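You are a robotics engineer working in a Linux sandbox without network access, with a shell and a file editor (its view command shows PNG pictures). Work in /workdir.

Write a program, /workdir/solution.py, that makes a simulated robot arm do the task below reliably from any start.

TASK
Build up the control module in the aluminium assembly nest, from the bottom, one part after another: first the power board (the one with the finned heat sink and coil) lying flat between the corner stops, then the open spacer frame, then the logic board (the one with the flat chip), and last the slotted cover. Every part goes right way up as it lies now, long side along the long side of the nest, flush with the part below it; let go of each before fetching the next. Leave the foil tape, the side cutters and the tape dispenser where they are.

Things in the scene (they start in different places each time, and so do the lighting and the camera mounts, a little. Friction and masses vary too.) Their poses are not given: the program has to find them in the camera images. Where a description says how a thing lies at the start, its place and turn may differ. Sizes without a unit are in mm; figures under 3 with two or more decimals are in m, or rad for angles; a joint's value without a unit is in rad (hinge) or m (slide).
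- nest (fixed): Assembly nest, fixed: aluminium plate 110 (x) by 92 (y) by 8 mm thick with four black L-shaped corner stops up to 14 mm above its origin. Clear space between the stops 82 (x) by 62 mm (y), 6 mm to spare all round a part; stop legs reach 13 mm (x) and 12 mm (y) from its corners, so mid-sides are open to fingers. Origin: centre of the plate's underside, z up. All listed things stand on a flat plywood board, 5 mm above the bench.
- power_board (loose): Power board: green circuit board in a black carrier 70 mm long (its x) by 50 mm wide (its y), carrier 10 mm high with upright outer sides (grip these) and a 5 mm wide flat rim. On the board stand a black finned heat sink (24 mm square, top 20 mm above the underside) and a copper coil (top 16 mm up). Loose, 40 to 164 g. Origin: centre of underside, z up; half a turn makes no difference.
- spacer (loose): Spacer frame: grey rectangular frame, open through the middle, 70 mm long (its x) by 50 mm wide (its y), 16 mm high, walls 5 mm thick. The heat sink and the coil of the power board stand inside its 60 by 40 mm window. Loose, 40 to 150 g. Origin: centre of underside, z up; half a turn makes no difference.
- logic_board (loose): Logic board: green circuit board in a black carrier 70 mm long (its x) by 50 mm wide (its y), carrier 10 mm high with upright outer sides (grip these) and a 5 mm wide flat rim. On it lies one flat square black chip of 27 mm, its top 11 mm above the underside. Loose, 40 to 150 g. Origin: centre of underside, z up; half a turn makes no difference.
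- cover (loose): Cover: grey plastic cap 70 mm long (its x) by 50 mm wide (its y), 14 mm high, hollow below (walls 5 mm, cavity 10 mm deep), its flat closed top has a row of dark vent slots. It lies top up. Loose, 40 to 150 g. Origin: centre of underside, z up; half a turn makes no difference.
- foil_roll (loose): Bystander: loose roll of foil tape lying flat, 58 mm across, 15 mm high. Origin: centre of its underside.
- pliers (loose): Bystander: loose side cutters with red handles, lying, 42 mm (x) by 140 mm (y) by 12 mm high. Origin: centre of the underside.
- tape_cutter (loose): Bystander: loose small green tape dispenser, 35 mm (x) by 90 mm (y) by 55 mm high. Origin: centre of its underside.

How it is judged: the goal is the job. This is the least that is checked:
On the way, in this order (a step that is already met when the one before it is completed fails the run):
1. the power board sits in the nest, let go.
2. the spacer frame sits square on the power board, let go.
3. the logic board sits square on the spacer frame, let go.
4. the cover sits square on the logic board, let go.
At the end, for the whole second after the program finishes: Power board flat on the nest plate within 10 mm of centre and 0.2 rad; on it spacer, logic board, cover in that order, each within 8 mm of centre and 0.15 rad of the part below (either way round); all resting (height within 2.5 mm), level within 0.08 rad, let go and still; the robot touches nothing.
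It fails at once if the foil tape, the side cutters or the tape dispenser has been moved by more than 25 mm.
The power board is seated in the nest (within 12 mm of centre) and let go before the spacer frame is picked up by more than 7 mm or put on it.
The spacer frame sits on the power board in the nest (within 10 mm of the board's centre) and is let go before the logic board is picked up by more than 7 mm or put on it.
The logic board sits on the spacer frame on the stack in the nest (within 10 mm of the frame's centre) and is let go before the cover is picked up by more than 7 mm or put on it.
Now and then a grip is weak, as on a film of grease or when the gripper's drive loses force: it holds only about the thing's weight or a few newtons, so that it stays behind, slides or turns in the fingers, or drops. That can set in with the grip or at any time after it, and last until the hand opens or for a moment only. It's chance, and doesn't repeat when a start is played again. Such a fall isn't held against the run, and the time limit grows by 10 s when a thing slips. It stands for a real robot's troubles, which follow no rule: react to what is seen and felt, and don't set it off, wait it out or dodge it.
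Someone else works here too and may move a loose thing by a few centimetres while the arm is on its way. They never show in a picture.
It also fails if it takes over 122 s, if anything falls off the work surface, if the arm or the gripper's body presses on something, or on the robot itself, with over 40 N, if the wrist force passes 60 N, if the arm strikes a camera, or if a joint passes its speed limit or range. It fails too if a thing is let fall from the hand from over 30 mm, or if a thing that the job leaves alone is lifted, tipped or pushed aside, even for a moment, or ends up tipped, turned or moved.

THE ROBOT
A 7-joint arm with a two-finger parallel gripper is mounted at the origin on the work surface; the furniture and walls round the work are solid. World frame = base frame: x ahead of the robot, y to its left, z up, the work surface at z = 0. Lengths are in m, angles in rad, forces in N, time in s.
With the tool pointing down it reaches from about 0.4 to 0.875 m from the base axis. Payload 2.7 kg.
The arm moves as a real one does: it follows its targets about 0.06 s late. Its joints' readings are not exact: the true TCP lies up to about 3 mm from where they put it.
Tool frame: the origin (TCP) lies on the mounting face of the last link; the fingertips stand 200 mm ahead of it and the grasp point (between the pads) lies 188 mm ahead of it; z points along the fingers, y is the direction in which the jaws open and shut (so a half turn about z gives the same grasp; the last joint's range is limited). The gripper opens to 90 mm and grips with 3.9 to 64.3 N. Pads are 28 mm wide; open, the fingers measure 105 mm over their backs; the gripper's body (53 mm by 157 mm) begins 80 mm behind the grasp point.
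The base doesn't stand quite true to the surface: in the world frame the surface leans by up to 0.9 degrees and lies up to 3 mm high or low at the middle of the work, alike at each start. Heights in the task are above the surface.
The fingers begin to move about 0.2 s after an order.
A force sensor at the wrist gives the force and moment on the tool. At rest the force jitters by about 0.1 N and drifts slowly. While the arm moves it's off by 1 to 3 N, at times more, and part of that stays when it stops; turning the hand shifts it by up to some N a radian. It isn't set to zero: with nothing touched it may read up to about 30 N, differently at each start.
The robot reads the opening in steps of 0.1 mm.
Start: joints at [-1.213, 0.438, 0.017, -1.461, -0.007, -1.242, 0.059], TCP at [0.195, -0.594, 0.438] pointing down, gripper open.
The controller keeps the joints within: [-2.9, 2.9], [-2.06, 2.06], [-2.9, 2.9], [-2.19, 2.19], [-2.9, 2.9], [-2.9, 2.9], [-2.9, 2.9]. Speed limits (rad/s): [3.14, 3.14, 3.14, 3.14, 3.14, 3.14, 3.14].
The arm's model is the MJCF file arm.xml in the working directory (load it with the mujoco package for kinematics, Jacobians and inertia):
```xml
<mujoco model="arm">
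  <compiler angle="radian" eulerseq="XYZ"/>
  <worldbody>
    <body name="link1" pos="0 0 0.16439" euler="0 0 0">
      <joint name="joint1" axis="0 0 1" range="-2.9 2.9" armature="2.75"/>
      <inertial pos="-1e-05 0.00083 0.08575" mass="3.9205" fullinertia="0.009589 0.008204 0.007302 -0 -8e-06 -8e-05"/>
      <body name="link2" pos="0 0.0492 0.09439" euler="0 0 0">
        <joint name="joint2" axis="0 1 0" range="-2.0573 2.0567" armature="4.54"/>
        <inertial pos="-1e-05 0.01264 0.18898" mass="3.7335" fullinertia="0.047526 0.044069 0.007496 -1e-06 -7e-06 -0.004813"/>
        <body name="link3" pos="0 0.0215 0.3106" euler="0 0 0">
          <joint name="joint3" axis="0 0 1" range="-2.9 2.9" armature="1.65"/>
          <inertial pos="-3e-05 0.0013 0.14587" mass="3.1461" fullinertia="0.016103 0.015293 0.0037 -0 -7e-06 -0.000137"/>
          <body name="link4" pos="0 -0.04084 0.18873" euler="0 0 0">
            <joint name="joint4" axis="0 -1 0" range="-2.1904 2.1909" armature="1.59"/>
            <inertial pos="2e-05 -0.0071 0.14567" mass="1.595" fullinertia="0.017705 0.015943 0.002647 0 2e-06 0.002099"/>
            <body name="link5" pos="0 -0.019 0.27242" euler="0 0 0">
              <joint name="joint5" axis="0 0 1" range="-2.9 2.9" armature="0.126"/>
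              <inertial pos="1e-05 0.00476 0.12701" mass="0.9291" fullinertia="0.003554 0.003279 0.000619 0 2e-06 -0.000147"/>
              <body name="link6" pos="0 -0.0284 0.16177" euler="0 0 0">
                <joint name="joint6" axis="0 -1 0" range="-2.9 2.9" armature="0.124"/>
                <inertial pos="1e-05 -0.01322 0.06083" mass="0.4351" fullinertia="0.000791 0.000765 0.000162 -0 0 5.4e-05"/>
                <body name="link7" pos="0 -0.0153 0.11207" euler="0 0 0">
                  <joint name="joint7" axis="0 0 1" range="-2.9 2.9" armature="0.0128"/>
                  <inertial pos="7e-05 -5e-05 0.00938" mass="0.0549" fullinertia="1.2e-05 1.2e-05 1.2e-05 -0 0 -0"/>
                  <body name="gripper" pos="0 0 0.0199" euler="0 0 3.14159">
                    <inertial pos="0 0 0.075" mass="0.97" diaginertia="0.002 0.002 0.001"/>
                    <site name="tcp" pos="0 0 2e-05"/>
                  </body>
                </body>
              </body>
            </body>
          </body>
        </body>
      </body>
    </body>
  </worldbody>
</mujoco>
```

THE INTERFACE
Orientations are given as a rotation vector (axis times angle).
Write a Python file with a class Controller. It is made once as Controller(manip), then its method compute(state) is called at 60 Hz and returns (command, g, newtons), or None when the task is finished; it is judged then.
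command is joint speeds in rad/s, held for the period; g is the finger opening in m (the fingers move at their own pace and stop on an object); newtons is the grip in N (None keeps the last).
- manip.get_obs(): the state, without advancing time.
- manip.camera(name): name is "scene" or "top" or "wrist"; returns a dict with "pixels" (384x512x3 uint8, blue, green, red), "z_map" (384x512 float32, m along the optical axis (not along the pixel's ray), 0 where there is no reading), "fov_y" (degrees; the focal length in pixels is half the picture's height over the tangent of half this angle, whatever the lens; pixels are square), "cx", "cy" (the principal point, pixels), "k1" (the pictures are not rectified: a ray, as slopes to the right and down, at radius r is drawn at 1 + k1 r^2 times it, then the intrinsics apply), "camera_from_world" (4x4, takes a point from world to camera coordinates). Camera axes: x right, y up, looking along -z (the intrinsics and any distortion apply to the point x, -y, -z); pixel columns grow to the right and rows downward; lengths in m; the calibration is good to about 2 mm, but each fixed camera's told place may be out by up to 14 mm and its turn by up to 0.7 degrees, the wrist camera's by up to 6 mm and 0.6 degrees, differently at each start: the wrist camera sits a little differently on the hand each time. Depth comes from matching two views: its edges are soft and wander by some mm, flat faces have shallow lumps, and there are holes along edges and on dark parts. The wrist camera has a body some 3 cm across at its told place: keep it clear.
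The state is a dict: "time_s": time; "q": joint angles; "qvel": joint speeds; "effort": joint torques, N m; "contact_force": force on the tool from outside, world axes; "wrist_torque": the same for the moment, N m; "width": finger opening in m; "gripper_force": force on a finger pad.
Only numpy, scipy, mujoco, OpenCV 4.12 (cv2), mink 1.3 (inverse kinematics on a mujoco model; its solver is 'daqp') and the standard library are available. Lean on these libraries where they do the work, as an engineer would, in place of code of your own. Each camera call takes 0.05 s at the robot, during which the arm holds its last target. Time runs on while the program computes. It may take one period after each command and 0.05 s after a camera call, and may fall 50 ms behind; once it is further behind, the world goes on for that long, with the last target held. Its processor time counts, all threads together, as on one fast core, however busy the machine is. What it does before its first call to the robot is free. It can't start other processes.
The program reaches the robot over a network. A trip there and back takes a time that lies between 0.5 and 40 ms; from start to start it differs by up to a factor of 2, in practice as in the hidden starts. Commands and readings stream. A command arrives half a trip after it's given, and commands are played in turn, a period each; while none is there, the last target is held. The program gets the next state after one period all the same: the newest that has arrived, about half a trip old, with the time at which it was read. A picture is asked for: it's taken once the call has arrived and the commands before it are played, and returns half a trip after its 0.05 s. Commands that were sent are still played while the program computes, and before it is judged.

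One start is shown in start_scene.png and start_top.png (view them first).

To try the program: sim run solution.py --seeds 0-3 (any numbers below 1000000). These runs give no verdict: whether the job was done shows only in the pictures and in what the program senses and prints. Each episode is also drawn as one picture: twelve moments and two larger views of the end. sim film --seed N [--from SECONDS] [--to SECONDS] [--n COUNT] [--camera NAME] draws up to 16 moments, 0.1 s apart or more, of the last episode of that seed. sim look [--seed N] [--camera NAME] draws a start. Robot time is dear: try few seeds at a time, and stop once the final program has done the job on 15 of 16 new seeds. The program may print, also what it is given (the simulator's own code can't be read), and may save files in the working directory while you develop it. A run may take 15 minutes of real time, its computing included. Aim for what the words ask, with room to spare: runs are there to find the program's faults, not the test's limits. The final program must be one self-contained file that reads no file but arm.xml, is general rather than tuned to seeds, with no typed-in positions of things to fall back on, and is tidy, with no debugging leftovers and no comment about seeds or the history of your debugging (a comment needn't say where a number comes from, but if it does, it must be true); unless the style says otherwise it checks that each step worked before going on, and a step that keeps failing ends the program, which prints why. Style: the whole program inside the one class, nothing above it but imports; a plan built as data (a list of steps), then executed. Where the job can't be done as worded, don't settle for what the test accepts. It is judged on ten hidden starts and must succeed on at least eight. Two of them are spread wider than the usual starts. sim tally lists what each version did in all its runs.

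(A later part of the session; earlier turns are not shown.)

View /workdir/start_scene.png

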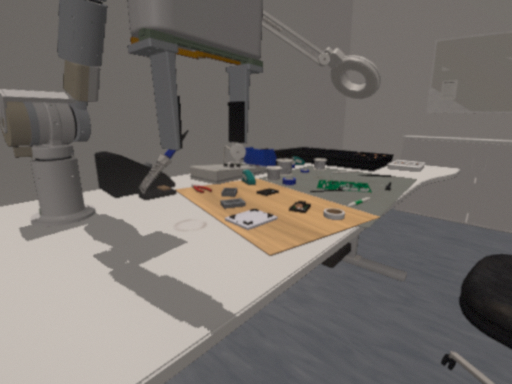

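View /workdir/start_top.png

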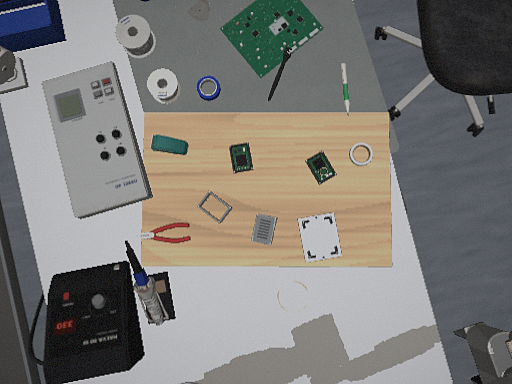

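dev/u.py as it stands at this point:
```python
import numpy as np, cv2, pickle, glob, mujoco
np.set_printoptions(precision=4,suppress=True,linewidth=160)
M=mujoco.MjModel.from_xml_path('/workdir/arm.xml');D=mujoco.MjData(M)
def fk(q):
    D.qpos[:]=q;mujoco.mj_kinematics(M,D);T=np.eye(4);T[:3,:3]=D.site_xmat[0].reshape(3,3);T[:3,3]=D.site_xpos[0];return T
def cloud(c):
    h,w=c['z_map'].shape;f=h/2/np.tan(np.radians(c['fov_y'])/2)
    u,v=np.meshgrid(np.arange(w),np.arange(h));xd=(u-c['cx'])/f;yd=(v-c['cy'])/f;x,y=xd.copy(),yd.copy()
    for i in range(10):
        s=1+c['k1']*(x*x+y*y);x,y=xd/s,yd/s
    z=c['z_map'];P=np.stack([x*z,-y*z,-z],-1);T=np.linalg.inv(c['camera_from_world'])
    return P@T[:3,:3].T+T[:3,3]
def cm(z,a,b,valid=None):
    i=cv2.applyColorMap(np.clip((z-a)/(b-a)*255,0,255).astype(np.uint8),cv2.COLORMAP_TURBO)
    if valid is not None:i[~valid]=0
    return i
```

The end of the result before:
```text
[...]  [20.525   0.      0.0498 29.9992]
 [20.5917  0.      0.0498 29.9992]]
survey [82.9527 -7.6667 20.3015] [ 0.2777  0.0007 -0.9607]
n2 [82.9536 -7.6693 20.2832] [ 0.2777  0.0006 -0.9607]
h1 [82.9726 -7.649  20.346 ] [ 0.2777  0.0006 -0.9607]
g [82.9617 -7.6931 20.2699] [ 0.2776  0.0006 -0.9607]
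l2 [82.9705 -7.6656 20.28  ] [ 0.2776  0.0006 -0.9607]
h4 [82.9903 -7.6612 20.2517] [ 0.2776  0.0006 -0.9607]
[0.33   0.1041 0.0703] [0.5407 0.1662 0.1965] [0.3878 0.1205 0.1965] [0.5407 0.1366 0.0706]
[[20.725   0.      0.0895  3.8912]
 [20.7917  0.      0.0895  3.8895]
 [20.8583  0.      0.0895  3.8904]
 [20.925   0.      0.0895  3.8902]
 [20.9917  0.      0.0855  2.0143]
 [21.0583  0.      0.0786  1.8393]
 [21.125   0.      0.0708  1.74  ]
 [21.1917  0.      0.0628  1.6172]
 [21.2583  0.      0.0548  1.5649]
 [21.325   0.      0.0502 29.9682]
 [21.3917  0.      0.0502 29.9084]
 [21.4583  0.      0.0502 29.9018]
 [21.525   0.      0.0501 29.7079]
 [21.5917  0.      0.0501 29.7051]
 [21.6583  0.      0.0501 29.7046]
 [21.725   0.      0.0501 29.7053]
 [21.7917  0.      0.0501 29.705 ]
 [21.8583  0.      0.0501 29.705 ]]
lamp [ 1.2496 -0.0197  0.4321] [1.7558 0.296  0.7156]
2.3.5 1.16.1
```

```bash
cd /workdir; cat > solution.py <<'E'
from collections import deque
from itertools import product
from types import SimpleNamespace

import cv2
import mink
import mujoco
import numpy as np
from scipy import ndimage
from scipy.optimize import least_squares
from scipy.spatial.transform import Rotation
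from scipy.special import expit


class Controller:
    """Builds the control module in the nest, guided by wrist depth and touch.

    Poses are 4x4 matrices in the world frame, lengths in m. A thing's frame is at
    the centre of its underside. The hand's frame is between the fingertips, with
    z up along the fingers and the jaws along y. Steps and motions are generators
    that yield one joint-speed command per control period.
    """

    PLAN = [
        ("survey",),
        ("calibrate",),
        ("stack", "power_board", "nest"),
        ("stack", "spacer", "power_board"),
        ("stack", "logic_board", "spacer"),
        ("stack", "cover", "logic_board"),
        ("withdraw",),
    ]
    SIZE = {  # length, width, height of the face that carries the next part
        "nest": (0.110, 0.092, 0.008),
        "power_board": (0.070, 0.050, 0.010),
        "spacer": (0.070, 0.050, 0.016),
        "logic_board": (0.070, 0.050, 0.010),
        "cover": (0.070, 0.050, 0.014),
    }
    MAX_FAULTS = 5  # per step
    TIME_LIMIT = 122.0

    DT = 1 / 60
    FLANGE_FROM_HAND = np.array([[1, 0, 0, 0], [0, -1, 0, 0], [0, 0, -1, 0.2], [0, 0, 0, 1.0]])
    REACH = (0.428, 0.86)  # of the upright hand, from the base axis
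    MAX_TURN = 2.7  # of the hand, away from pointing outwards
    MAX_JOINT_SPEED = 2.6
    OPEN = 0.09
    GRIP_FORCE = 40.0
    TOUCH_FORCE = 3.0
    TIP_HEIGHT = 0.002  # of the fingertips over the underside of a gripped part
    BODY_HEIGHT = 0.092  # of the gripper's body over the fingertips
    LOOK_HEIGHT = 0.07  # of the fingertips over the board, for a close look
    SURVEY_HEIGHT = 0.28

    CELL = 0.004  # of the height maps
    MAP_CORNER = np.array([0.0, -0.9])
    MAP_SHAPE = (280, 400)

    class Fault(Exception):
        """A check failed; the step can be tried again."""

    class SeatFault(Fault):
        """The part below is out of place; its step has to be done again."""

    def __init__(self, manip):
        self.manip = manip
        self.model = mujoco.MjModel.from_xml_path("arm.xml")
        self.data = mujoco.MjData(self.model)
        self.ik = mink.Configuration(self.model)
        self.ik_tcp = mink.FrameTask("tcp", "site", position_cost=1.0, orientation_cost=0.3)
        self.ik_posture = mink.PostureTask(self.model, cost=[0, 0, 0.01, 0, 0.01, 0, 0])
        self.ik_posture.set_target(np.zeros(7))
        self.ik_limits = [mink.ConfigurationLimit(self.model, min_distance_from_limits=0.015)]

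        self.state = None
        self.target = None  # hand pose last ordered
        self.recent_targets = deque(maxlen=6)  # the oldest is where the hand should be now
        self.trim = np.zeros(3)  # offsets sag and joint friction
        self.opening = self.OPEN
        self.held = None  # name, gripped width, pose in the hand

        self.told_mount = None  # wrist camera in the hand frame, as told
        self.mount = None  # the same, calibrated
        self.rays = {}
        self.work_centre = None
        self.board_plane = None  # z = a x + b y + c
        self.on_board = None  # map of the cells that are bare board
        self.heights = np.full(self.MAP_SHAPE, np.nan, np.float32)  # over the board
        self.tall = np.zeros(self.MAP_SHAPE, np.float32)  # tall clutter, from the top camera
        self.poses = {}
        self.stacked = set()
        self.job = self.execute()

    def compute(self, state):
        self.state = state
        speeds = next(self.job, None)
        return None if speeds is None else (speeds, self.opening, self.GRIP_FORCE)

    def say(self, text):
        print(f"[{self.state['time_s']:5.1f} s] {text}")

    # ------------------------------------------------------------------ plan

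    def execute(self):
        self.ik.update(self.state["q"])
        self.target = self.hand()
        faults = [0] * len(self.PLAN)
        index = 0
        while index < len(self.PLAN):
            action, *args = self.PLAN[index]
            label = " ".join([action, *args[:1]])
            try:
                yield from getattr(self, action)(*args)
                self.say(f"{label}: done")
                index += 1
            except self.Fault as fault:
                self.say(f"{label}: {fault}")
                yield from self.recover()
                faults[index] += 1
                if faults[index] >= self.MAX_FAULTS:
                    self.say(f"giving up: '{label}' failed {faults[index]} times, last because {fault}")
                    return
                if isinstance(fault, self.SeatFault):
                    index -= 1

    def survey(self):
        """Map the work area and find every thing in it."""
        if self.work_centre is None:
            self.read_top_camera()
        yield from self.search(set(self.SIZE))

    def calibrate(self):
        """Correct the wrist camera's mount: look at the nest with two turns of the hand, then touch it."""
        centre = self.poses["nest"][:3, 3]
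        outwards = np.arctan2(centre[1], centre[0])
        sights = []
        for turn in (-1.0, 1.0):
            yield from self.hover(self.pose(centre, outwards + turn))
            view = yield from self.look()
            nest = self.detect(view, ["nest"], centre, 0.1).get("nest")
            if nest is None:
                raise self.Fault("the nest is not where the survey put it")
            sights.append((view.hand, np.linalg.inv(view.hand) @ self.level(nest, view.plane)))

        def correction(p):
            return self.pose([p[0], p[1], 0]) @ self.pose(tilt=p[2:])

        def disagreement(p):
            a, b = (hand @ correction(p) @ seen for hand, seen in sights)
            return np.r_[a[:2, 3] - b[:2, 3], 0.1 * (a[:2, 2] - b[:2, 2])]

        fix = correction(least_squares(disagreement, np.zeros(4)).x)
        if np.linalg.norm(fix[:3, 3]) > 0.02 or self.tilt(fix) > 0.035:
            raise self.Fault("the two views of the nest disagree")
        hand, seen = sights[-1]
        nest = hand @ fix @ seen

        plate = nest[2, 3] + self.SIZE["nest"][2]
        self.opening = 0.04
        yield from self.move(self.at_height(self.pose(nest[:3, 3], self.yaw(self.target)), plate + 0.014))
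        touched = yield from self.feel_down(0.025, 0.011)
        felt = self.hand()[2, 3]
        yield from self.move(self.target @ self.pose([0, 0, 0.03]))
        self.opening = self.OPEN
        if not touched:
            raise self.Fault("the nest's plate was not felt where it was seen")
        lift = self.pose([0, 0, felt - plate])
        self.mount = lift @ fix @ self.mount
        self.poses["nest"] = lift @ nest
        self.board_plane[2] += felt - plate

    def stack(self, name, below):
        """Fetch a part, seat it on the one below and check the result."""
        self.stacked.discard(name)
        yield from self.locate(name)
        if self.misfit(name, below):
            yield from self.pick(name)
            yield from self.carry(below)
            yield from self.place(below)
            yield from self.locate(name)
            misfit = self.misfit(name, below)
            if misfit:
                raise self.Fault(f"it is not seated: {misfit}")
        self.stacked.add(name)

    def withdraw(self):
        yield from self.move(self.target @ self.pose([0, 0, 0.03]))
        yield from self.wait(0.2)

    def recover(self):
        """Put down whatever is held and get the empty hand clear."""
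        if self.held:
            try:
                yield from self.set_aside()
            except self.Fault as fault:
                self.say(f"setting it down: {fault}")
                if self.held:
                    yield from self.feel_down(0.1, 0.02, watch=False)
        yield from self.release()

    # ---------------------------------------------------------------- skills

    def search(self, wanted):
        """Look down on the work area from several places until the wanted things are seen."""
        missing = set(wanted)
        if self.target[2, 3] < 0.2:
            yield from self.move(self.at_height(self.target, 0.2))
        for dx, dy, dz in [(-0.09, 0, 0), (-0.09, -0.13, -0.06), (-0.09, 0.08, -0.03), (0.06, 0, -0.05)]:
            x, y = self.work_centre + [dx, dy]
            yield from self.move(self.pose([x, y, self.SURVEY_HEIGHT + dz]), speed=0.5)
            view = yield from self.look()
            found = self.detect(view, set(self.SIZE) - self.stacked, self.work_centre, 0.36)
            for name in found:
                if name in wanted or name != "nest":
                    self.poses[name] = found[name]
            missing -= set(found)
            if not missing:
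                return
        raise self.Fault(f"cannot find {', '.join(sorted(missing))} lying right way up")

    def locate(self, name):
        """Measure a part from close above, following it if it has been moved."""
        searched = False
        for _ in range(4):
            expected = self.poses[name]
            yield from self.hover(self.choose_grasp(name)[0])
            view = yield from self.look()
            part = self.track(view, name, expected)
            if part is None:
                part = self.detect(view, [name], expected[:3, 3], 0.14).get(name)
            if part is not None:
                self.poses[name] = part
                if self.distance(part, view.hand) < 0.025:
                    return
            elif searched:
                break
            else:
                searched = True
                yield from self.search({name})
        raise self.Fault("it cannot be made out from close by")

    def pick(self, name):
        """Grip the part by its sides and lift it clear."""
        for _ in range(3):
            grasp, width, self.opening = self.choose_grasp(name)
            above = grasp @ self.pose([0, 0, 0.025])
            if self.distance(above, self.target) > 0.012 or self.angle(above, self.target) > 0.2:
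                yield from self.travel(self.at_height(above, max(self.target[2, 3], above[2, 3] + 0.02)))
            yield from self.move(above)
            view = yield from self.look()
            before, part = self.poses[name], self.track(view, name, self.poses[name])
            if part is not None and self.distance(part, before) < 0.004:
                break
            self.say(f"{name} has moved")
            yield from self.locate(name)
        else:
            raise self.Fault("it keeps moving")

        self.poses[name] = part
        grasp = self.nearest_turn(part @ self.pose([0, 0, self.TIP_HEIGHT]), grasp)
        yield from self.move(grasp @ self.pose([0, 0, 0.021]), least_time=0.2)
        if (yield from self.feel_down(0.021, 0.022)):
            if self.hand()[2, 3] - grasp[2, 3] > 0.004:
                raise self.Fault("a finger came down on something")
            yield from self.move(self.target @ self.pose([0, 0, 0.003]))

        self.opening = width - 0.008
        for _ in range(round(1.2 / self.DT)):
            yield self.servo(self.target)
            if self.state["gripper_force"] > 0.8 * self.GRIP_FORCE:
                break
        yield from self.wait(0.1)
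        if abs(self.state["width"] - width) > 0.003:
            raise self.Fault(f"the jaws stopped at {self.state['width'] * 1000:.1f} mm")
        if self.state["gripper_force"] < 0.5 * self.GRIP_FORCE:
            raise self.Fault(f"the grip is only {self.state['gripper_force']:.1f} N")

        in_hand = self.nearest_turn(self.pose([0, 0, part[2, 3] - self.hand()[2, 3]]), np.eye(4))
        if width > self.SIZE[name][1]:
            in_hand = in_hand @ self.pose(yaw=np.pi / 2)
        self.held = SimpleNamespace(name=name, width=width, pose=in_hand, picked_at=self.target)
        self.heights[self.footprint(name, 0.01)] = max(0.0, self.height_of(part[:3, 3]))
        yield from self.move(self.target @ self.pose([0, 0, 0.015]))
        yield from self.check_grip(0.004, 0.06)

    def carry(self, below):
        """Bring the held part to just over its seat, checking the seat on the way."""
        standoff, bow, over_seat = self.plan_carry(below)
        yield from self.travel(standoff, bow)
        view = yield from self.check_grip(0.003, 0.06)
        if below != "nest":
            seat = self.track(view, below, self.poses[below])
            if seat is None or self.distance(seat, self.poses[below]) > 0.004:
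                raise self.SeatFault(f"the {below} is no longer where it was put")
        yield from self.travel(over_seat)

    def place(self, below):
        """Lower the held part until it is felt to rest on its seat, and let go."""
        yield from self.check_grip(0.008, 0.08)
        seat = self.seat(below)
        yield from self.put_down(self.hand_for(seat, self.target))
        self.poses[self.held.name] = seat
        yield from self.release()

    def set_aside(self):
        """Put the held part down on the nearest bare piece of board."""
        name = self.held.name
        crowding = ndimage.distance_transform_edt(self.bare(), sampling=self.CELL)
        xy = self.cell_centres()
        radius = np.linalg.norm(xy, axis=-1)
        cost = np.linalg.norm(xy - self.target[:2, 3], axis=-1) + 20 * np.maximum(0, 0.055 - crowding)
        cost[(radius < self.REACH[0]) | (radius > self.REACH[1])] = np.inf
        spot = xy[np.unravel_index(cost.argmin(), cost.shape)]
        part = self.pose([*spot, self.board_plane @ [*spot, 1]], self.yaw(self.target @ self.held.pose))
        goal = self.hand_for(self.level(part, self.board_plane), self.target)
        if self.distance(goal, self.target) > 0.006:
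            yield from self.travel(goal @ self.pose([0, 0, 0.02]))
        else:
            goal[:2, 3] = self.target[:2, 3]
            yield from self.move(self.at_height(goal, self.target[2, 3]))
        yield from self.feel_down(self.target[2, 3] - goal[2, 3] + 0.002, 0.018)
        self.poses[name] = self.hand() @ self.held.pose

    def put_down(self, goal):
        yield from self.move(goal @ self.pose([0, 0, 0.005]))
        touched = yield from self.feel_down(0.009, 0.008)
        gap = self.hand()[2, 3] - goal[2, 3]
        if touched and gap > 0.003:
            raise self.Fault(f"it met something {gap * 1000:.1f} mm over its seat")

    def release(self):
        """Open the jaws a little and draw the fingers up past the part."""
        width = self.held.width if self.held else self.state["width"]
        self.held = None
        self.opening = min(self.OPEN, max(self.opening, width + 0.014))
        for _ in range(round(1.0 / self.DT)):
            yield self.servo(self.target)
            if self.state["width"] > self.opening - 0.005:
                break
        rise = 0.03 if self.tilt(self.target) > 0.05 else self.LOOK_HEIGHT - self.height_of(self.target[:3, 3])
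        yield from self.move(self.target @ self.pose([0, 0, max(rise, 0.03)]))

    def check_grip(self, max_shift, max_turn):
        """Measure the held part between the fingers; fail if it has slipped by more than allowed."""
        view = yield from self.look()
        held = self.held
        expected = view.hand @ held.pose
        seen = self.fit(view, self.SIZE[held.name], expected)
        if seen is None:
            raise self.Fault("it is not seen between the fingers where it was gripped")
        held.pose = np.linalg.inv(view.hand) @ seen.pose
        shift, turn = np.linalg.norm(seen.pose[:3, 3] - expected[:3, 3]), self.angle(seen.pose, expected)
        if shift > max_shift or turn > max_turn:
            raise self.Fault(f"it slipped in the fingers by {shift * 1000:.1f} mm and {turn:.2f} rad")
        if self.tilt(held.pose) < 0.025:
            held.pose = self.pose(held.pose[:3, 3], self.yaw(held.pose))
        return view

    def watch_grip(self):
        """Fail if the jaws have closed on nothing."""
        if self.held and self.state["width"] < self.held.width - 0.006:
            part = self.hand() @ self.held.pose
            ground = self.board_plane @ [*part[:2, 3], 1]
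            self.poses[self.held.name] = self.pose([*part[:2, 3], ground], self.yaw(part))
            self.held = None
            raise self.Fault("it slipped out of the fingers")

    def seat(self, below):
        """Pose of a part that sits flush on the given thing."""
        return self.poses[below] @ self.pose([0, 0, self.SIZE[below][2]])

    def misfit(self, name, below):
        """How a part fails to sit flush on the one below; empty if it does."""
        seat = self.seat(below)
        part = self.nearest_turn(self.poses[name], seat, 2)
        off, high = self.distance(part, seat), part[2, 3] - seat[2, 3]
        turn = self.angle(part, seat)
        if off < 0.0025 and abs(high) < 0.0025 and turn < 0.05:
            return ""
        return f"{off * 1000:.1f} mm off centre, {high * 1000:.1f} mm high, {turn:.2f} rad askew"

    # -------------------------------------------------------------- planning

    def choose_grasp(self, name):
        """Hand pose, gripped width and opening that best keep clear of the neighbours."""
        length, width, _ = self.SIZE[name]
        options = []
        for quarter, gap in product(range(4), (0.028, 0.016)):
            grasp = self.poses[name] @ self.pose([0, 0, self.TIP_HEIGHT], quarter * np.pi / 2)
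            if abs(self.turn(grasp)) > self.MAX_TURN:
                continue
            gripped = length if quarter % 2 else width
            opening = min(self.OPEN, gripped + gap)
            cost = (1000 * self.intrusion(grasp, opening) + 3 * (quarter % 2) + (gap < 0.02)
                    + 0.2 * abs(self.turn(grasp) - self.turn(self.target)) + 0.1 * abs(self.turn(grasp)))
            options.append((cost, grasp, gripped, opening))
        return min(options, key=lambda option: option[0])[1:]

    def intrusion(self, hand, opening):
        """How far the surroundings would reach up into the fingers, the body or the camera."""
        heights = self.obstacles()
        xy = self.cell_centres()
        near = (heights > 0.004) & (np.abs(xy - hand[:2, 3]).max(-1) < 0.15)
        points = np.c_[xy[near], heights[near] + xy[near] @ self.board_plane[:2] + self.board_plane[2]]
        x, y, z = self.transform(np.linalg.inv(hand), points).T
        fingers = (np.abs(x) < 0.017) & (np.abs(y) > opening / 2 - 0.002) & (np.abs(y) < opening / 2 + 0.011)
        body = (np.abs(x) < 0.045) & (np.abs(y) < 0.097)
        camera = (np.abs(x - self.mount[0, 3]) < 0.04) & (np.abs(y - self.mount[1, 3]) < 0.04)
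        depths = np.r_[z[fingers] - 0.001, z[body] - self.BODY_HEIGHT + 0.01,
                       z[camera] - self.mount[2, 3] + 0.03, 0, 0, 0]
        return np.sort(depths)[-3]

    def plan_carry(self, below):
        """Choose a stop from which the seat is in view, and a way there that stays over bare board."""
        risk = np.where(self.bare(), 0, 1).astype(np.float32)
        for name in self.poses:
            risk[self.footprint(name, 0.012)] *= 0.2
        risk = self.spread(risk, 0.055)
        start = self.coordinates(self.target)
        progress = np.linspace(0, 1, 25)[:, None]
        options = []
        for half_turn in (0, np.pi):
            goal = self.hand_for(self.seat(below) @ self.pose(yaw=half_turn))
            if abs(self.turn(goal)) > self.MAX_TURN:
                continue
            over_seat = goal @ self.pose([0, 0, 0.016])
            blocked = 100 * self.intrusion(goal, self.held.width + 0.014)
            for bearing in np.radians([-100, -70, -35, 0, 35, 70, 100]):
                standoff = over_seat @ self.pose([-0.1 * np.cos(bearing), 0.1 * np.sin(bearing), 0])
                if abs(self.turn(standoff)) > self.MAX_TURN:
                    continue
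                end = self.coordinates(standoff)
                across = np.array([(start[1] - end[1]) * end[0], end[0] - start[0]])
                across = across / (np.linalg.norm(across) + 1e-9) / [1, end[0]]
                for sideways in (0, -0.05, 0.05, -0.1, 0.1, -0.16, 0.16):
                    bow = np.r_[sideways * across, 0, 0, 0, 0]
                    route = self.along(start, end, bow, progress)
                    xy = self.cartesian(route)
                    length = np.linalg.norm(np.diff(xy, axis=0), axis=1).sum()
                    risks = risk[self.cells(xy)]
                    out_of_reach = max(0, self.REACH[0] - route[5:, 0].min(), route[5:, 0].max() - self.REACH[1])
                    cost = (max(length, 0.13 * abs(end[3] - start[3])) + 10 * length * risks.mean()
                            + 0.7 * risks[-1] + 100 * out_of_reach + blocked + 0.02 * abs(bearing))
                    options.append((cost, standoff, bow, over_seat))
        return min(options, key=lambda option: option[0])[1:]

    def hand_for(self, part, near=None):
        """Hand pose that gives the held part a pose; of the two ways round, the one close to `near`."""
        hands = [part @ self.pose(yaw=yaw) @ np.linalg.inv(self.held.pose) for yaw in (0, np.pi)]
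        return hands[0] if near is None else min(hands, key=lambda hand: self.angle(hand, near))

    def safe_height(self, xy):
        """Lowest z at which the hand can pass over all the given places."""
        heights, cells = self.obstacles(), self.cells(xy)
        needed = np.maximum(self.spread(heights, 0.056)[cells] + 0.014,
                            self.spread(heights, 0.11)[cells] + 0.025 - self.BODY_HEIGHT)
        return (needed + xy @ self.board_plane[:2]).max() + self.board_plane[2]

    # ---------------------------------------------------------------- motion

    def hand(self):
        """Hand pose by the joint readings."""
        self.data.qpos[:] = self.state["q"]
        mujoco.mj_kinematics(self.model, self.data)
        flange = np.eye(4)
        flange[:3, :3] = self.data.site("tcp").xmat.reshape(3, 3)
        flange[:3, 3] = self.data.site("tcp").xpos
        return flange @ self.FLANGE_FROM_HAND

    def servo(self, target, trim=False):
        """Joint speeds that take the hand to the target in one period."""
        self.target = target
        self.recent_targets.append(target[:3, 3])
        if trim:
            error = self.recent_targets[0] - self.hand()[:3, 3]
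            self.trim = np.clip(self.trim + 3.0 * self.DT * error, -0.003, 0.003)
        flange = target @ np.linalg.inv(self.FLANGE_FROM_HAND)
        flange[:3, 3] += self.trim
        self.ik_tcp.set_target(mink.SE3.from_matrix(flange))
        speeds = mink.solve_ik(self.ik, [self.ik_tcp, self.ik_posture], self.DT, "daqp",
                               damping=1e-5, limits=self.ik_limits)
        speeds /= max(1.0, np.abs(speeds).max() / self.MAX_JOINT_SPEED)
        self.ik.integrate_inplace(speeds, self.DT)
        return speeds

    def wait(self, seconds):
        for _ in range(round(seconds / self.DT)):
            yield self.servo(self.target)

    def move(self, goal, bow=0.0, speed=0.4, least_time=0.35):
        """Minimum-jerk move round the base; brakes and fails if the held part is lost."""
        start, end = self.coordinates(self.target), self.coordinates(goal)
        route = self.along(start, end, bow, np.linspace(0, 1, 15)[:, None])
        length = np.linalg.norm(np.diff(np.c_[self.cartesian(route), route[:, 2]], axis=0), axis=1).sum()
        turn = np.linalg.norm(end[3:] - start[3:])
        speed = min(speed, 0.3) if self.held else speed
        duration = max(least_time, 1.875 * length / speed, 2.0 * np.sqrt(length), 1.875 * turn / 2.2,
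                       0.75 * np.sqrt(turn))
        phase, rate, fault = 0.0, 1.0, None
        while phase < 1 and rate > 0:
            phase = min(1.0, phase + rate * self.DT / duration)
            progress = phase ** 3 * (10 - 15 * phase + 6 * phase ** 2)
            yield self.servo(self.from_coordinates(self.along(start, end, bow, progress)))
            if fault:
                rate -= self.DT / 0.2
            try:
                self.watch_grip()
            except self.Fault as lost:
                fault = lost
        if fault:
            raise fault

    def travel(self, goal, bow=0.0):
        """Rise as far as the things on the way require, cross over, and come down to the goal."""
        route = self.along(self.coordinates(self.target), self.coordinates(goal), bow,
                           np.linspace(0, 1, 40)[:, None])
        safe = self.safe_height(self.cartesian(route))
        if self.target[2, 3] < safe - 0.003:
            yield from self.move(self.at_height(self.target, safe))
        yield from self.move(self.at_height(goal, max(safe, goal[2, 3])), bow)
        if goal[2, 3] < safe - 0.003:
            floor = self.safe_height(goal[None, :2, 3]) if self.held else goal[2, 3]
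            if floor < self.target[2, 3] - 0.01:
                yield from self.move(self.at_height(goal, max(floor, goal[2, 3])))

    def hover(self, over):
        """Bring the empty, upright hand to looking height over a pose."""
        self.opening = self.OPEN
        x, y, z = over[:3, 3]
        z = max(z + 0.04, self.board_plane @ [x, y, 1] + self.LOOK_HEIGHT)
        goal = self.pose([x, y, z], self.yaw(over))
        if self.distance(goal, self.target) > 0.01 or self.angle(goal, self.target) > 0.1:
            yield from self.travel(goal)
        elif abs(self.target[2, 3] - z) > 0.015:
            yield from self.move(goal)

    def feel_down(self, distance, speed, watch=True):
        """Creep along the fingers for a distance; stop early and return True on contact."""
        forces = []
        for _ in range(12):
            yield self.servo(self.target)
            forces.append(self.state["contact_force"][2])
        rest = np.mean(forces[-4:])
        for _ in range(round(distance / speed / self.DT)):
            yield self.servo(self.target @ self.pose([0, 0, -speed * self.DT]), trim=True)
            if watch:
                self.watch_grip()
            if self.state["contact_force"][2] - rest > self.TOUCH_FORCE:
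                yield from self.wait(0.15)
                if self.state["contact_force"][2] - rest > self.TOUCH_FORCE:
                    return True
        yield from self.wait(0.12)
        return self.state["contact_force"][2] - rest > self.TOUCH_FORCE

    # ---------------------------------------------------------------- vision

    def points(self, camera, picture):
        """A picture's depth as points in the camera frame, and where they are valid."""
        depth = picture["z_map"]
        if camera not in self.rays:
            rows, cols = depth.shape
            focal = rows / 2 / np.tan(np.radians(picture["fov_y"]) / 2)
            intrinsics = np.array([[focal, 0, picture["cx"]], [0, focal, picture["cy"]], [0, 0, 1]])
            pixels = np.dstack(np.meshgrid(np.arange(cols), np.arange(rows))).reshape(-1, 1, 2)
            slopes = cv2.undistortPoints(pixels.astype(float), intrinsics, np.array([picture["k1"], 0, 0, 0]))
            self.rays[camera] = np.dstack([slopes.reshape(rows, cols, 2), np.ones((rows, cols))]) * [1, -1, -1]
        return self.rays[camera] * depth[..., None], depth > 0

    def read_top_camera(self):
        """The top camera is aimed at the work area and sees the tall clutter round it."""
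        picture = self.manip.camera("top")
        camera = np.linalg.inv(picture["camera_from_world"])
        self.work_centre = camera[:2, 3] - camera[:2, 2] * camera[2, 3] / camera[2, 2]
        points, valid = self.points("top", picture)
        points = self.transform(camera, points[valid])
        off_hand = np.linalg.norm(points[:, :2] - self.target[:2, 3], axis=1) > 0.15
        points = points[off_hand & (points[:, 2] > 0.075) & (points[:, 2] < 0.3)]
        np.maximum.at(self.tall, self.cells(points[:, :2]), points[:, 2])

    def look(self):
        """Let the arm settle and take a wrist picture."""
        yield from self.wait(0.2)
        self.watch_grip()
        return self.make_view(self.manip.camera("wrist"))

    def make_view(self, picture):
        """World points of a wrist picture without the hand's own; also refreshes the height map."""
        told = np.linalg.inv(picture["camera_from_world"])
        if self.mount is None:
            self.mount = self.told_mount = np.linalg.inv(self.hand()) @ told
        hand = told @ np.linalg.inv(self.told_mount)
        points, valid = self.points("wrist", picture)
        local = self.transform(self.mount, points)
        x, y, z = np.abs(local[..., 0]), np.abs(local[..., 1]), local[..., 2]
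        inner = self.state["width"] / 2 + (0.001 if self.held else -0.008)
        fingers = (x < 0.022) & (y > inner) & (y < inner + 0.03) & (z > -0.008)
        body = (x < 0.06) & (y < 0.1) & (z > 0.04)
        own = cv2.dilate((valid & (fingers | body)).astype(np.uint8), np.ones((7, 7), np.uint8))
        points = self.transform(hand, local[valid & (own == 0)])
        view = SimpleNamespace(hand=hand, eye=(hand @ self.mount)[:3, 3], points=points,
                               plane=self.find_board(points[::7]))
        if not self.held:
            heights = points[:, 2] - points[:, :2] @ view.plane[:2] - view.plane[2]
            fresh = np.full(self.MAP_SHAPE, -np.inf, np.float32)
            np.maximum.at(fresh, self.cells(points[:, :2]), heights.astype(np.float32))
            seen = np.isfinite(fresh)
            self.heights[seen] = fresh[seen]
        return view

    def find_board(self, points):
        """The board's plane as this picture shows it. The first picture also fixes the board's extent."""
        if self.on_board is None:
            middle = points[np.abs(points[:, :2] - self.work_centre).max(1) < 0.14]
            start = np.array([0, 0, np.percentile(middle[:, 2], 35)])
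            self.board_plane = self.fit_plane(middle, start, (0.006, 0.004, 0.002, 0.0015))
            flat = np.abs(points[:, 2] - points[:, :2] @ self.board_plane[:2] - self.board_plane[2]) < 0.0015
            share = np.zeros((2, *self.MAP_SHAPE))
            np.add.at(share[0], self.cells(points[flat, :2]), 1)
            np.add.at(share[1], self.cells(points[:, :2]), 1)
            share = ndimage.uniform_filter(share, (1, 7, 7))
            self.on_board = share[0] > 0.75 * share[1] + 1e-6
        points = points[self.on_board[self.cells(points[:, :2])]]
        if len(points) < 200:
            return self.board_plane.copy()
        offset = np.median(points[:, 2] - points[:, :2] @ self.board_plane[:2])
        return self.fit_plane(points, np.r_[self.board_plane[:2], offset], (0.004, 0.002, 0.0012))

    def detect(self, view, names, centre, radius):
        """Find the named things round a place by their outlines, and tell them apart by their relief."""
        step = 0.002
        corner, side = centre[:2] - radius, round(2 * radius / step)
        index = ((view.points[:, :2] - corner) / step).astype(int)
        inside = ((index > 0) & (index < side)).all(1)
        points, index = view.points[inside], tuple(index[inside].T)
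        relief = np.full((side, side), -np.inf, np.float32)
        np.maximum.at(relief, index, (points[:, 2] - points[:, :2] @ view.plane[:2] - view.plane[2]).astype(np.float32))
        gaps, nearest = ndimage.distance_transform_edt(np.isinf(relief), return_indices=True)
        relief = cv2.GaussianBlur(np.clip(relief[tuple(nearest)], 0, 0.08), (3, 3), 0.6)
        slope = np.dstack(np.gradient(relief, step))
        slope *= (gaps < 6)[..., None] / np.maximum(np.linalg.norm(slope, axis=-1, keepdims=True), 0.9)

        found = {}
        for outline in {self.SIZE[name][:2] for name in names}:
            for x, y, yaw in self.outline_matches(slope, np.array(outline) / step):
                top = self.pose([*(corner + step * (np.array([x, y]) + 0.5)), 0], yaw)
                seen = self.fit(view, (*outline, 0), self.rest_on_rim(view, top, outline))
                name = seen and self.identify(seen, outline)
                if name in names and (name not in found or seen.quality > found[name][0]):
                    found[name] = seen.quality, self.settle(seen.pose @ self.pose([0, 0, -self.SIZE[name][2]]), view)
        return {name: pose for name, (_, pose) in found.items()}

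    @staticmethod
    def outline_matches(slope, size):
        """Cells and turns at which the relief rises inwards all round a rectangle, best first."""
        reach = int(np.hypot(*size) / 2) + 3
        grid = np.dstack(np.mgrid[-reach:reach + 1, -reach:reach + 1])
        yaws = np.radians(np.arange(0, 180, 6))
        scores = []
        for yaw in yaws:
            turned = grid @ [[np.cos(yaw), -np.sin(yaw)], [np.sin(yaw), np.cos(yaw)]]
            block = expit(-2 * (np.abs(turned) - size / 2).max(-1))
            template = np.dstack(np.gradient(block)).astype(np.float32) / float(2 * size.sum())
            scores.append(cv2.matchTemplate(slope.astype(np.float32), template, cv2.TM_CCORR))
        best, turn = np.max(scores, 0), np.argmax(scores, 0)
        peaks = np.argwhere((best == ndimage.maximum_filter(best, 9)) & (best > 0.35))
        peaks = sorted(peaks, key=lambda peak: -best[tuple(peak)])[:10]
        return [(x + reach, y + reach, yaws[turn[x, y]]) for x, y in peaks]

    def rest_on_rim(self, view, top, outline):
        """Lift and tilt an outline drawn on the map so that it lies on the rim found there."""
        near = view.points[np.abs(view.points[:, :2] - top[:2, 3]).max(1) < 0.08]
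        points = self.transform(np.linalg.inv(top), near)
        outside = (np.abs(points[:, :2]) - np.array(outline) / 2).max(1)
        rim = points[(outside < -0.0015) & (outside > -0.005)]
        if len(rim) < 30:
            return top
        trios = rim[np.random.default_rng(0).integers(len(rim), size=(60, 3))]
        planes = (np.linalg.pinv(np.dstack([trios[..., :2], np.ones((60, 3))])) @ trios[..., 2:])[..., 0]
        support = (np.abs(rim[:, :2] @ planes[:, :2].T + planes[:, 2] - rim[:, 2:]) < 0.0015).sum(0)
        return top @ self.plane_pose(self.fit_plane(rim, planes[support.argmax()], (0.002,)))

    def fit(self, view, size, pose):
        """Refine the pose of a box from the plane of its rim and its outline; None if it isn't there."""
        half, cut = np.array(size[:2]) / 2, 0.004
        top = pose @ self.pose([0, 0, size[2]])

        def sight(points, frame):
            """Points in the frame, and where their rays cross the top face and a level just below it."""
            points, eye = (self.transform(np.linalg.inv(frame), p) for p in (points, view.eye))
            slopes = (points[:, :2] - eye[:2]) / (points[:, 2:] - eye[2])
            return points, eye[:2] - slopes * eye[2], eye[:2] - slopes * (eye[2] + cut)

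        def outside(xy, x=0.0, y=0.0, yaw=0.0):
            dx, dy, cos, sin = xy[:, 0] - x, xy[:, 1] - y, np.cos(yaw), np.sin(yaw)
            return np.maximum(np.abs(cos * dx + sin * dy) - half[0], np.abs(cos * dy - sin * dx) - half[1])

        world = view.points[np.linalg.norm(view.points[:, :2] - top[:2, 3], axis=1) < 0.13]
        world = world[outside(sight(world, top)[1]) < 0.016]
        for softness, tolerance in ((0.0015, 0.006), (0.0008, 0.003), (0.0005, 0.002)):
            points, upper, lower = sight(world, top)
            rim = points[(np.abs(outside(upper) + 0.0027) < 0.0012) & (np.abs(points[:, 2]) < tolerance)]
            if len(rim) < 30:
                return None
            top = top @ self.plane_pose(self.fit_plane(rim, np.zeros(3), (tolerance, 0.002, 0.0012)))

            points, upper, lower = sight(world, top)
            edge = np.minimum(outside(upper), outside(lower))
            band = (outside(upper) > -0.004) & (edge < 0.003 + 4 * softness) & (points[:, 2] < cut)
            upper, lower, solid = upper[band], lower[band], np.clip(points[band, 2] / cut + 1.5, 0, 1)

            def mismatch(p):
                edge = np.minimum(outside(upper, *p[:3]), outside(lower, *p[:3]))
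                return np.r_[expit((p[3] - edge) / softness) - solid, p[3] / 0.0005]

            x, y, yaw, _ = least_squares(mismatch, np.zeros(4), x_scale=[1, 1, 30, 1], max_nfev=12).x
            top = top @ self.pose([x, y, 0], yaw)

        points, upper, lower = sight(world, top)
        edge = np.minimum(outside(upper), outside(lower))
        unhidden = points[:, 2] < cut
        rim = unhidden & (np.abs(outside(upper) + 0.0027) < 0.0012)
        beyond = unhidden & (np.abs(edge - 0.003) < 0.001)
        side = 2 * (np.abs(upper) - half).argmax(1)
        side += upper[np.arange(len(side)), side // 2] > 0
        agreement = [min(np.mean(np.abs(points[rim & (side == s), 2]) < 0.003),
                         np.mean(points[beyond & (side == s), 2] < -0.003))
                     for s in range(4) if min(np.sum(rim & (side == s)), np.sum(beyond & (side == s))) > 12]
        if len(agreement) < 3 or np.mean(agreement) < 0.7 or min(agreement) < 0.35:
            return None
        return SimpleNamespace(pose=top @ self.pose([0, 0, -size[2]]), quality=np.sum(agreement),
                               relief=points[outside(upper) < -0.008, 2])

    def identify(self, seen, outline):
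        """Name a fitted thing by the heights inside its rim."""
        if len(seen.relief) < 100:
            return None
        deep, sunk, flat, raised = np.histogram(seen.relief, [-1, -0.008, -0.0017, 0.0035, 1])[0] / len(seen.relief)
        if outline == self.SIZE["nest"][:2]:
            return "nest" if deep < 0.1 else None
        if deep > 0.45 and flat + raised < 0.15:
            return "spacer"
        if raised > 0.08 and sunk > 0.1:
            return "power_board"
        if flat > 0.88:
            return "cover"
        if flat > 0.2 and sunk > 0.2 and deep < 0.1:
            return "logic_board"
        return None

    def track(self, view, name, expected):
        """Pose of a part that is still about where expected, else None."""
        seen = self.fit(view, self.SIZE[name], expected)
        if seen is None or self.identify(seen, self.SIZE[name][:2]) != name:
            return None
        return self.settle(seen.pose, view)

    def settle(self, pose, view):
        """A thing that lies nearly level takes the board's slope, which is measured better than its own."""
        level = self.level(pose, view.plane)
        if self.angle(level, pose) > 0.04:
            return pose
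        ground = view.plane @ [*pose[:2, 3], 1]
        return self.at_height(level, ground) if pose[2, 3] < ground + 0.002 else level

    # ------------------------------------------------------------------ maps

    def cells(self, xy):
        index = ((xy - self.MAP_CORNER) / self.CELL).astype(int)
        return tuple(np.clip(index, 0, np.array(self.MAP_SHAPE) - 1).T)

    def cell_centres(self):
        return self.MAP_CORNER + self.CELL * (np.dstack(np.indices(self.MAP_SHAPE)) + 0.5)

    def footprint(self, name, margin):
        pose = self.poses[name]
        local = (self.cell_centres() - pose[:2, 3]) @ pose[:2, :2]
        return (np.abs(local) < np.array(self.SIZE[name][:2]) / 2 + margin).all(-1)

    def obstacles(self):
        return np.fmax(self.heights, self.tall)

    def bare(self):
        """Cells at the level of the board."""
        return ndimage.binary_closing(np.abs(self.heights - 0.0005) < 0.0035)

    def spread(self, values, radius):
        size = 2 * round(radius / self.CELL) + 1
        return cv2.dilate(values, cv2.getStructuringElement(cv2.MORPH_ELLIPSE, (size, size)))

    def height_of(self, point):
        return point[2] - self.board_plane @ [point[0], point[1], 1]

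    # -------------------------------------------------------------- geometry

    @staticmethod
    def pose(position=(0, 0, 0), yaw=0.0, tilt=(0, 0)):
        """Pose from a position, a turn about z and then a tilt (a horizontal rotation vector)."""
        matrix = np.eye(4)
        matrix[:3, :3] = (Rotation.from_rotvec([*tilt, 0]) * Rotation.from_rotvec([0, 0, yaw])).as_matrix()
        matrix[:3, 3] = position
        return matrix

    @staticmethod
    def at_height(pose, z):
        moved = pose.copy()
        moved[2, 3] = z
        return moved

    @staticmethod
    def transform(pose, points):
        return points @ pose[:3, :3].T + pose[:3, 3]

    @staticmethod
    def yaw(pose):
        return np.arctan2(pose[1, 0] - pose[0, 1], pose[0, 0] + pose[1, 1])

    @staticmethod
    def tilt(pose):
        return np.arccos(min(1.0, pose[2, 2]))

    @staticmethod
    def tilt_vector(normal):
        lean = np.hypot(*normal[:2])
        return np.array([-normal[1], normal[0]]) * np.arctan2(lean, normal[2]) / max(lean, 1e-12)

    @staticmethod
    def distance(a, b):
        """Horizontal distance between two poses."""
        return np.linalg.norm(a[:2, 3] - b[:2, 3])

    @staticmethod
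    def angle(a, b):
        return Rotation.from_matrix(a[:3, :3].T @ b[:3, :3]).magnitude()

    @staticmethod
    def fit_plane(points, plane, tolerances):
        """Least-squares plane z = a x + b y + c through the points within ever tighter tolerances."""
        rows = np.c_[points[:, :2], np.ones(len(points))]
        for tolerance in tolerances:
            close = np.abs(rows @ plane - points[:, 2]) < tolerance
            if close.sum() > 10:
                plane = np.linalg.lstsq(rows[close], points[close, 2], rcond=None)[0]
        return plane

    def plane_pose(self, plane):
        return self.pose([0, 0, plane[2]], tilt=self.tilt_vector([-plane[0], -plane[1], 1]))

    def level(self, pose, plane):
        """The pose laid parallel to a plane."""
        return self.pose(pose[:3, 3], self.yaw(pose), self.tilt_vector([-plane[0], -plane[1], 1]))

    def nearest_turn(self, pose, near, ways=4):
        """Of a pose's quarter or half turns about its own z, the one closest to another pose."""
        turns = (pose @ self.pose(yaw=2 * np.pi * k / ways) for k in range(ways))
        return min(turns, key=lambda turned: self.angle(turned, near))

    def turn(self, hand):
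        """The hand's yaw away from pointing outwards; the last joint follows it."""
        return (self.yaw(hand) - np.arctan2(hand[1, 3], hand[0, 3]) + np.pi) % (2 * np.pi) - np.pi

    def coordinates(self, hand):
        """Radius, bearing, height, turn and tilt: the coordinates in which moves are interpolated."""
        x, y, z = hand[:3, 3]
        return np.r_[np.hypot(x, y), np.arctan2(y, x), z, self.turn(hand), self.tilt_vector(hand[:3, 2])]

    def from_coordinates(self, c):
        return self.pose([*self.cartesian(c), c[2]], c[1] + c[3], c[4:])

    @staticmethod
    def cartesian(c):
        return np.stack([c[..., 0] * np.cos(c[..., 1]), c[..., 0] * np.sin(c[..., 1])], axis=-1)

    @staticmethod
    def along(start, end, bow, progress):
        return start + (end - start) * progress + 4 * bow * progress * (1 - progress)
E
cat > dev/off.py <<'E'
import sys,os,time; os.chdir('/workdir'); sys.path[:0]=['/workdir','/workdir/dev']
from u import *
from solution import Controller as C
from types import SimpleNamespace as NS
for f in sorted(glob.glob('dev/col_*pkl')):
    pics,log=pickle.load(open(f,'rb'))
    c=C(NS(camera=lambda n:pics[0][1])); c.state=pics[0][2]; c.target=c.hand(); c.read_top_camera(); print(c.work_centre)
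    idf=c.identify
    def ident(s,o):
        r=idf(s,o); s.name=r; L.append((r,round(s.quality,2),(np.histogram(s.relief,[-1,-.008,-.0017,.0035,1])[0]/max(1,len(s.relief))).round(2),s.pose)); return r
    c.identify=ident
    for t,p,st in pics[1:]:
        if t[0]=='t' or t=='g':continue
        c.state=st; L=[];t0=time.process_time(); c.held=t=='held'; v=c.make_view(p); t1=time.process_time()
        d=c.detect(v,set(c.SIZE),c.work_centre,.36) if t[0]=='s' else c.detect(v,set(c.SIZE),v.hand[:3,3],.14)
        print(t,v.plane,'%.3f %.3f'%(t1-t0,time.process_time()-t1))
        for r,q,h,P in L: print('    %-12s'%r,q,h,(P[:2,3]*1000).round(1),'h%.1f'%((P[2,3]-v.plane@[*P[:2,3],1])*1000),'yaw %.3f tilt %.3f'%(c.yaw(P)%np.pi,c.angle(P,c.level(P,v.plane))))
E
python dev/off.py
```

```text
[ 0.5744 -0.1673]
survey [0.0033 0.0072 0.0039] 0.201 1.165
    cover        3.84 [0. 0. 1. 0.] [ 655.9 -154.9] h13.4 yaw 2.406 tilt 0.017
    spacer       3.68 [0.94 0.05 0.   0.  ] [ 523.6 -308.3] h13.1 yaw 1.870 tilt 0.020
    logic_board  3.94 [0.   0.25 0.71 0.04] [551.6  18.7] h8.4 yaw 2.857 tilt 0.017
    power_board  2.68 [0.   0.15 0.45 0.4 ] [ 425.1 -297.4] h8.5 yaw 1.729 tilt 0.001
    nest         3.75 [0.  0.  0.9 0.1] [ 520.2 -154.8] h7.0 yaw 2.696 tilt 0.008
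survey2 [0.0032 0.0071 0.0044] 0.045 1.141
    cover        3.84 [0.   0.01 0.99 0.  ] [ 656.1 -154.8] h13.8 yaw 2.428 tilt 0.002
    spacer       3.82 [0.99 0.01 0.   0.  ] [ 524.2 -306.4] h14.5 yaw 1.873 tilt 0.008
    logic_board  3.96 [0.   0.43 0.57 0.  ] [551.7  18.8] h8.8 yaw 2.890 tilt 0.014
    power_board  2.67 [0.   0.17 0.18 0.65] [ 424.7 -296.5] h9.7 yaw 1.717 tilt 0.013
    nest         3.92 [0.   0.   0.91 0.08] [ 519.8 -155.5] h7.6 yaw 2.707 tilt 0.001
h0 [0.0077 0.0077 0.0025] 0.037 0.710
    nest         3.92 [0.   0.   0.92 0.08] [ 519.4 -154.3] h7.8 yaw 2.716 tilt 0.001
n2 [-0.0016 -0.0072  0.0052] 0.034 0.716
    nest         3.94 [0.   0.   0.92 0.08] [ 527.2 -156.5] h7.9 yaw 2.709 tilt 0.001
l0 [0.0075 0.0078 0.0029] 0.032 0.986
    nest         3.94 [0.   0.   0.92 0.08] [ 519.7 -154.2] h7.8 yaw 2.708 tilt 0.000
h1 [0.0099 0.0063 0.0005] 0.043 0.424
    cover        3.92 [0. 0. 1. 0.] [ 656.1 -153.3] h13.8 yaw 2.431 tilt 0.003
l1 [0.0098 0.0064 0.0008] 0.032 0.434
    cover        3.98 [0. 0. 1. 0.] [ 656.1 -153.4] h14.0 yaw 2.418 tilt 0.006
held [0.01   0.0064 0.0007] 0.016 0.484
    cover        2.97 [0. 0. 1. 0.] [ 661.  -148.5] h38.1 yaw 2.432 tilt 0.001
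h2 [ 0.0135  0.0041 -0.0008] 0.039 0.497
    spacer       3.94 [0.98 0.02 0.   0.  ] [ 523.8 -302. ] h15.5 yaw 1.894 tilt 0.003
l2 [ 0.0134  0.004  -0.0006] 0.032 0.562
    spacer       3.78 [0.98 0.02 0.   0.  ] [ 523.4 -301.5] h15.7 yaw 1.876 tilt 0.005
h3 [ 0.014   0.0036 -0.0005] 0.039 0.529
    power_board  4.0 [0.   0.39 0.3  0.3 ] [ 426.3 -290. ] h9.6 yaw 1.744 tilt 0.004
    spacer       3.85 [0.99 0.01 0.   0.  ] [ 524.6 -300.7] h15.6 yaw 1.888 tilt 0.001
l3 [ 0.0141  0.0036 -0.0003] 0.030 0.715
    power_board  4.0 [0.   0.44 0.29 0.27] [ 426.2 -289.9] h9.8 yaw 1.736 tilt 0.001
    spacer       3.98 [0.98 0.02 0.   0.  ] [ 523.9 -300.5] h15.8 yaw 1.889 tilt 0.003
h4 [0.0069 0.0074 0.0018] 0.033 0.464
    logic_board  4.0 [0.   0.55 0.45 0.  ] [552.9  17.7] h9.6 yaw 2.887 tilt 0.004
l4 [0.0065 0.0072 0.0023] 0.029 0.621
    logic_board  4.0 [0.   0.57 0.43 0.  ] [552.6  17.7] h9.9 yaw 2.875 tilt 0.002
    power_board  2.19 [0.   0.2  0.69 0.11] [522.7  25.9] h5.3 yaw 2.871 tilt 0.171
[ 0.5309 -0.1748]
survey [0.0028 0.0011 0.0049] 0.143 1.109
    cover        3.72 [0.   0.   0.97 0.03] [ 577.8 -186.8] h12.7 yaw 0.256 tilt 0.016
    spacer       3.61 [0.96 0.04 0.   0.  ] [ 547.9 -321.8] h13.5 yaw 1.736 tilt 0.034
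    logic_board  3.64 [0.   0.24 0.73 0.03] [515.4 -28.3] h8.2 yaw 2.261 tilt 0.014
    None         2.86 [0.   0.1  0.34 0.56] [ 441.3 -302.4] h8.5 yaw 2.934 tilt 0.002
    nest         3.81 [0.   0.   0.88 0.11] [ 440.9 -138.4] h6.9 yaw 0.403 tilt 0.007
survey2 [0.0026 0.0013 0.005 ] 0.040 1.136
    cover        3.87 [0. 0. 1. 0.] [ 577.3 -186.4] h13.0 yaw 0.256 tilt 0.019
    logic_board  3.89 [0.   0.41 0.59 0.  ] [515.4 -28.5] h8.9 yaw 2.245 tilt 0.001
    spacer       3.85 [0.97 0.03 0.   0.  ] [ 548.9 -322.1] h14.7 yaw 1.734 tilt 0.010
    nest         3.95 [0.   0.   0.91 0.09] [ 441.1 -138.6] h7.7 yaw 0.419 tilt 0.001
h0 [0.0019 0.0004 0.0049] 0.033 0.701
    logic_board  3.97 [0.   0.56 0.44 0.  ] [515.1 -29.4] h9.7 yaw 2.237 tilt 0.002
    nest         3.95 [0.   0.   0.91 0.09] [ 440.8 -138.9] h7.6 yaw 0.411 tilt 0.002
n2 [0.0105 0.0005 0.0011] 0.039 0.880
    nest         3.96 [0.   0.   0.91 0.08] [ 448.3 -139.6] h7.7 yaw 0.407 tilt 0.001
l0 [0.0018 0.0005 0.0049] 0.037 1.097
    logic_board  4.0 [0.   0.56 0.44 0.  ] [515.1 -29.3] h9.8 yaw 2.235 tilt 0.003
    nest         3.95 [0.   0.   0.91 0.09] [ 441.1 -138.8] h7.8 yaw 0.407 tilt 0.002
h1 [0.0079 0.0025 0.0023] 0.038 0.494
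    spacer       3.84 [1. 0. 0. 0.] [ 553.1 -321.9] h15.4 yaw 1.734 tilt 0.007
    power_board  3.98 [0.   0.36 0.27 0.38] [ 447.  -302.1] h9.7 yaw 2.911 tilt 0.004
    power_board  3.99 [0.   0.35 0.26 0.38] [ 447. -302.] h9.7 yaw 2.913 tilt 0.006
l1 [0.008  0.0025 0.0022] 0.039 0.494
    spacer       4.0 [0.99 0.01 0.   0.  ] [ 553.2 -321.9] h15.7 yaw 1.733 tilt 0.002
held [0.0079 0.0026 0.0023] 0.020 1.041
    spacer       3.83 [0.98 0.02 0.   0.  ] [ 546.8 -324.5] h39.9 yaw 1.784 tilt 0.004
    power_board  3.99 [0.   0.33 0.25 0.41] [ 446.4 -302. ] h9.7 yaw 2.914 tilt 0.007
    power_board  4.0 [0.   0.33 0.25 0.41] [ 446.4 -302. ] h9.7 yaw 2.916 tilt 0.008
h2 [0.0021 0.0003 0.0051] 0.037 0.432
    cover        4.0 [0. 0. 1. 0.] [ 577.4 -186.7] h13.8 yaw 0.243 tilt 0.001
l2 [0.0019 0.0005 0.0052] 0.039 0.486
    cover        3.97 [0. 0. 1. 0.] [ 577.9 -186.4] h13.8 yaw 0.243 tilt 0.001
h3 [0.0072 0.0027 0.0025] 0.038 0.599
    logic_board  3.94 [0.   0.54 0.46 0.  ] [520.9 -27.6] h9.5 yaw 2.236 tilt 0.003
l3 [0.0071 0.0029 0.0026] 0.036 0.624
    logic_board  4.0 [0.   0.56 0.44 0.  ] [520.6 -28.1] h9.7 yaw 2.227 tilt 0.002
h4 [0.003  0.003  0.0048] 0.045 0.439
    power_board  3.98 [0.   0.44 0.26 0.3 ] [ 442.  -301.2] h9.7 yaw 2.914 tilt 0.001
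l4 [0.0032 0.0032 0.0048] 0.036 0.510
    power_board  4.0 [0.   0.41 0.25 0.34] [ 442.2 -300.9] h9.7 yaw 2.912 tilt 0.004
```

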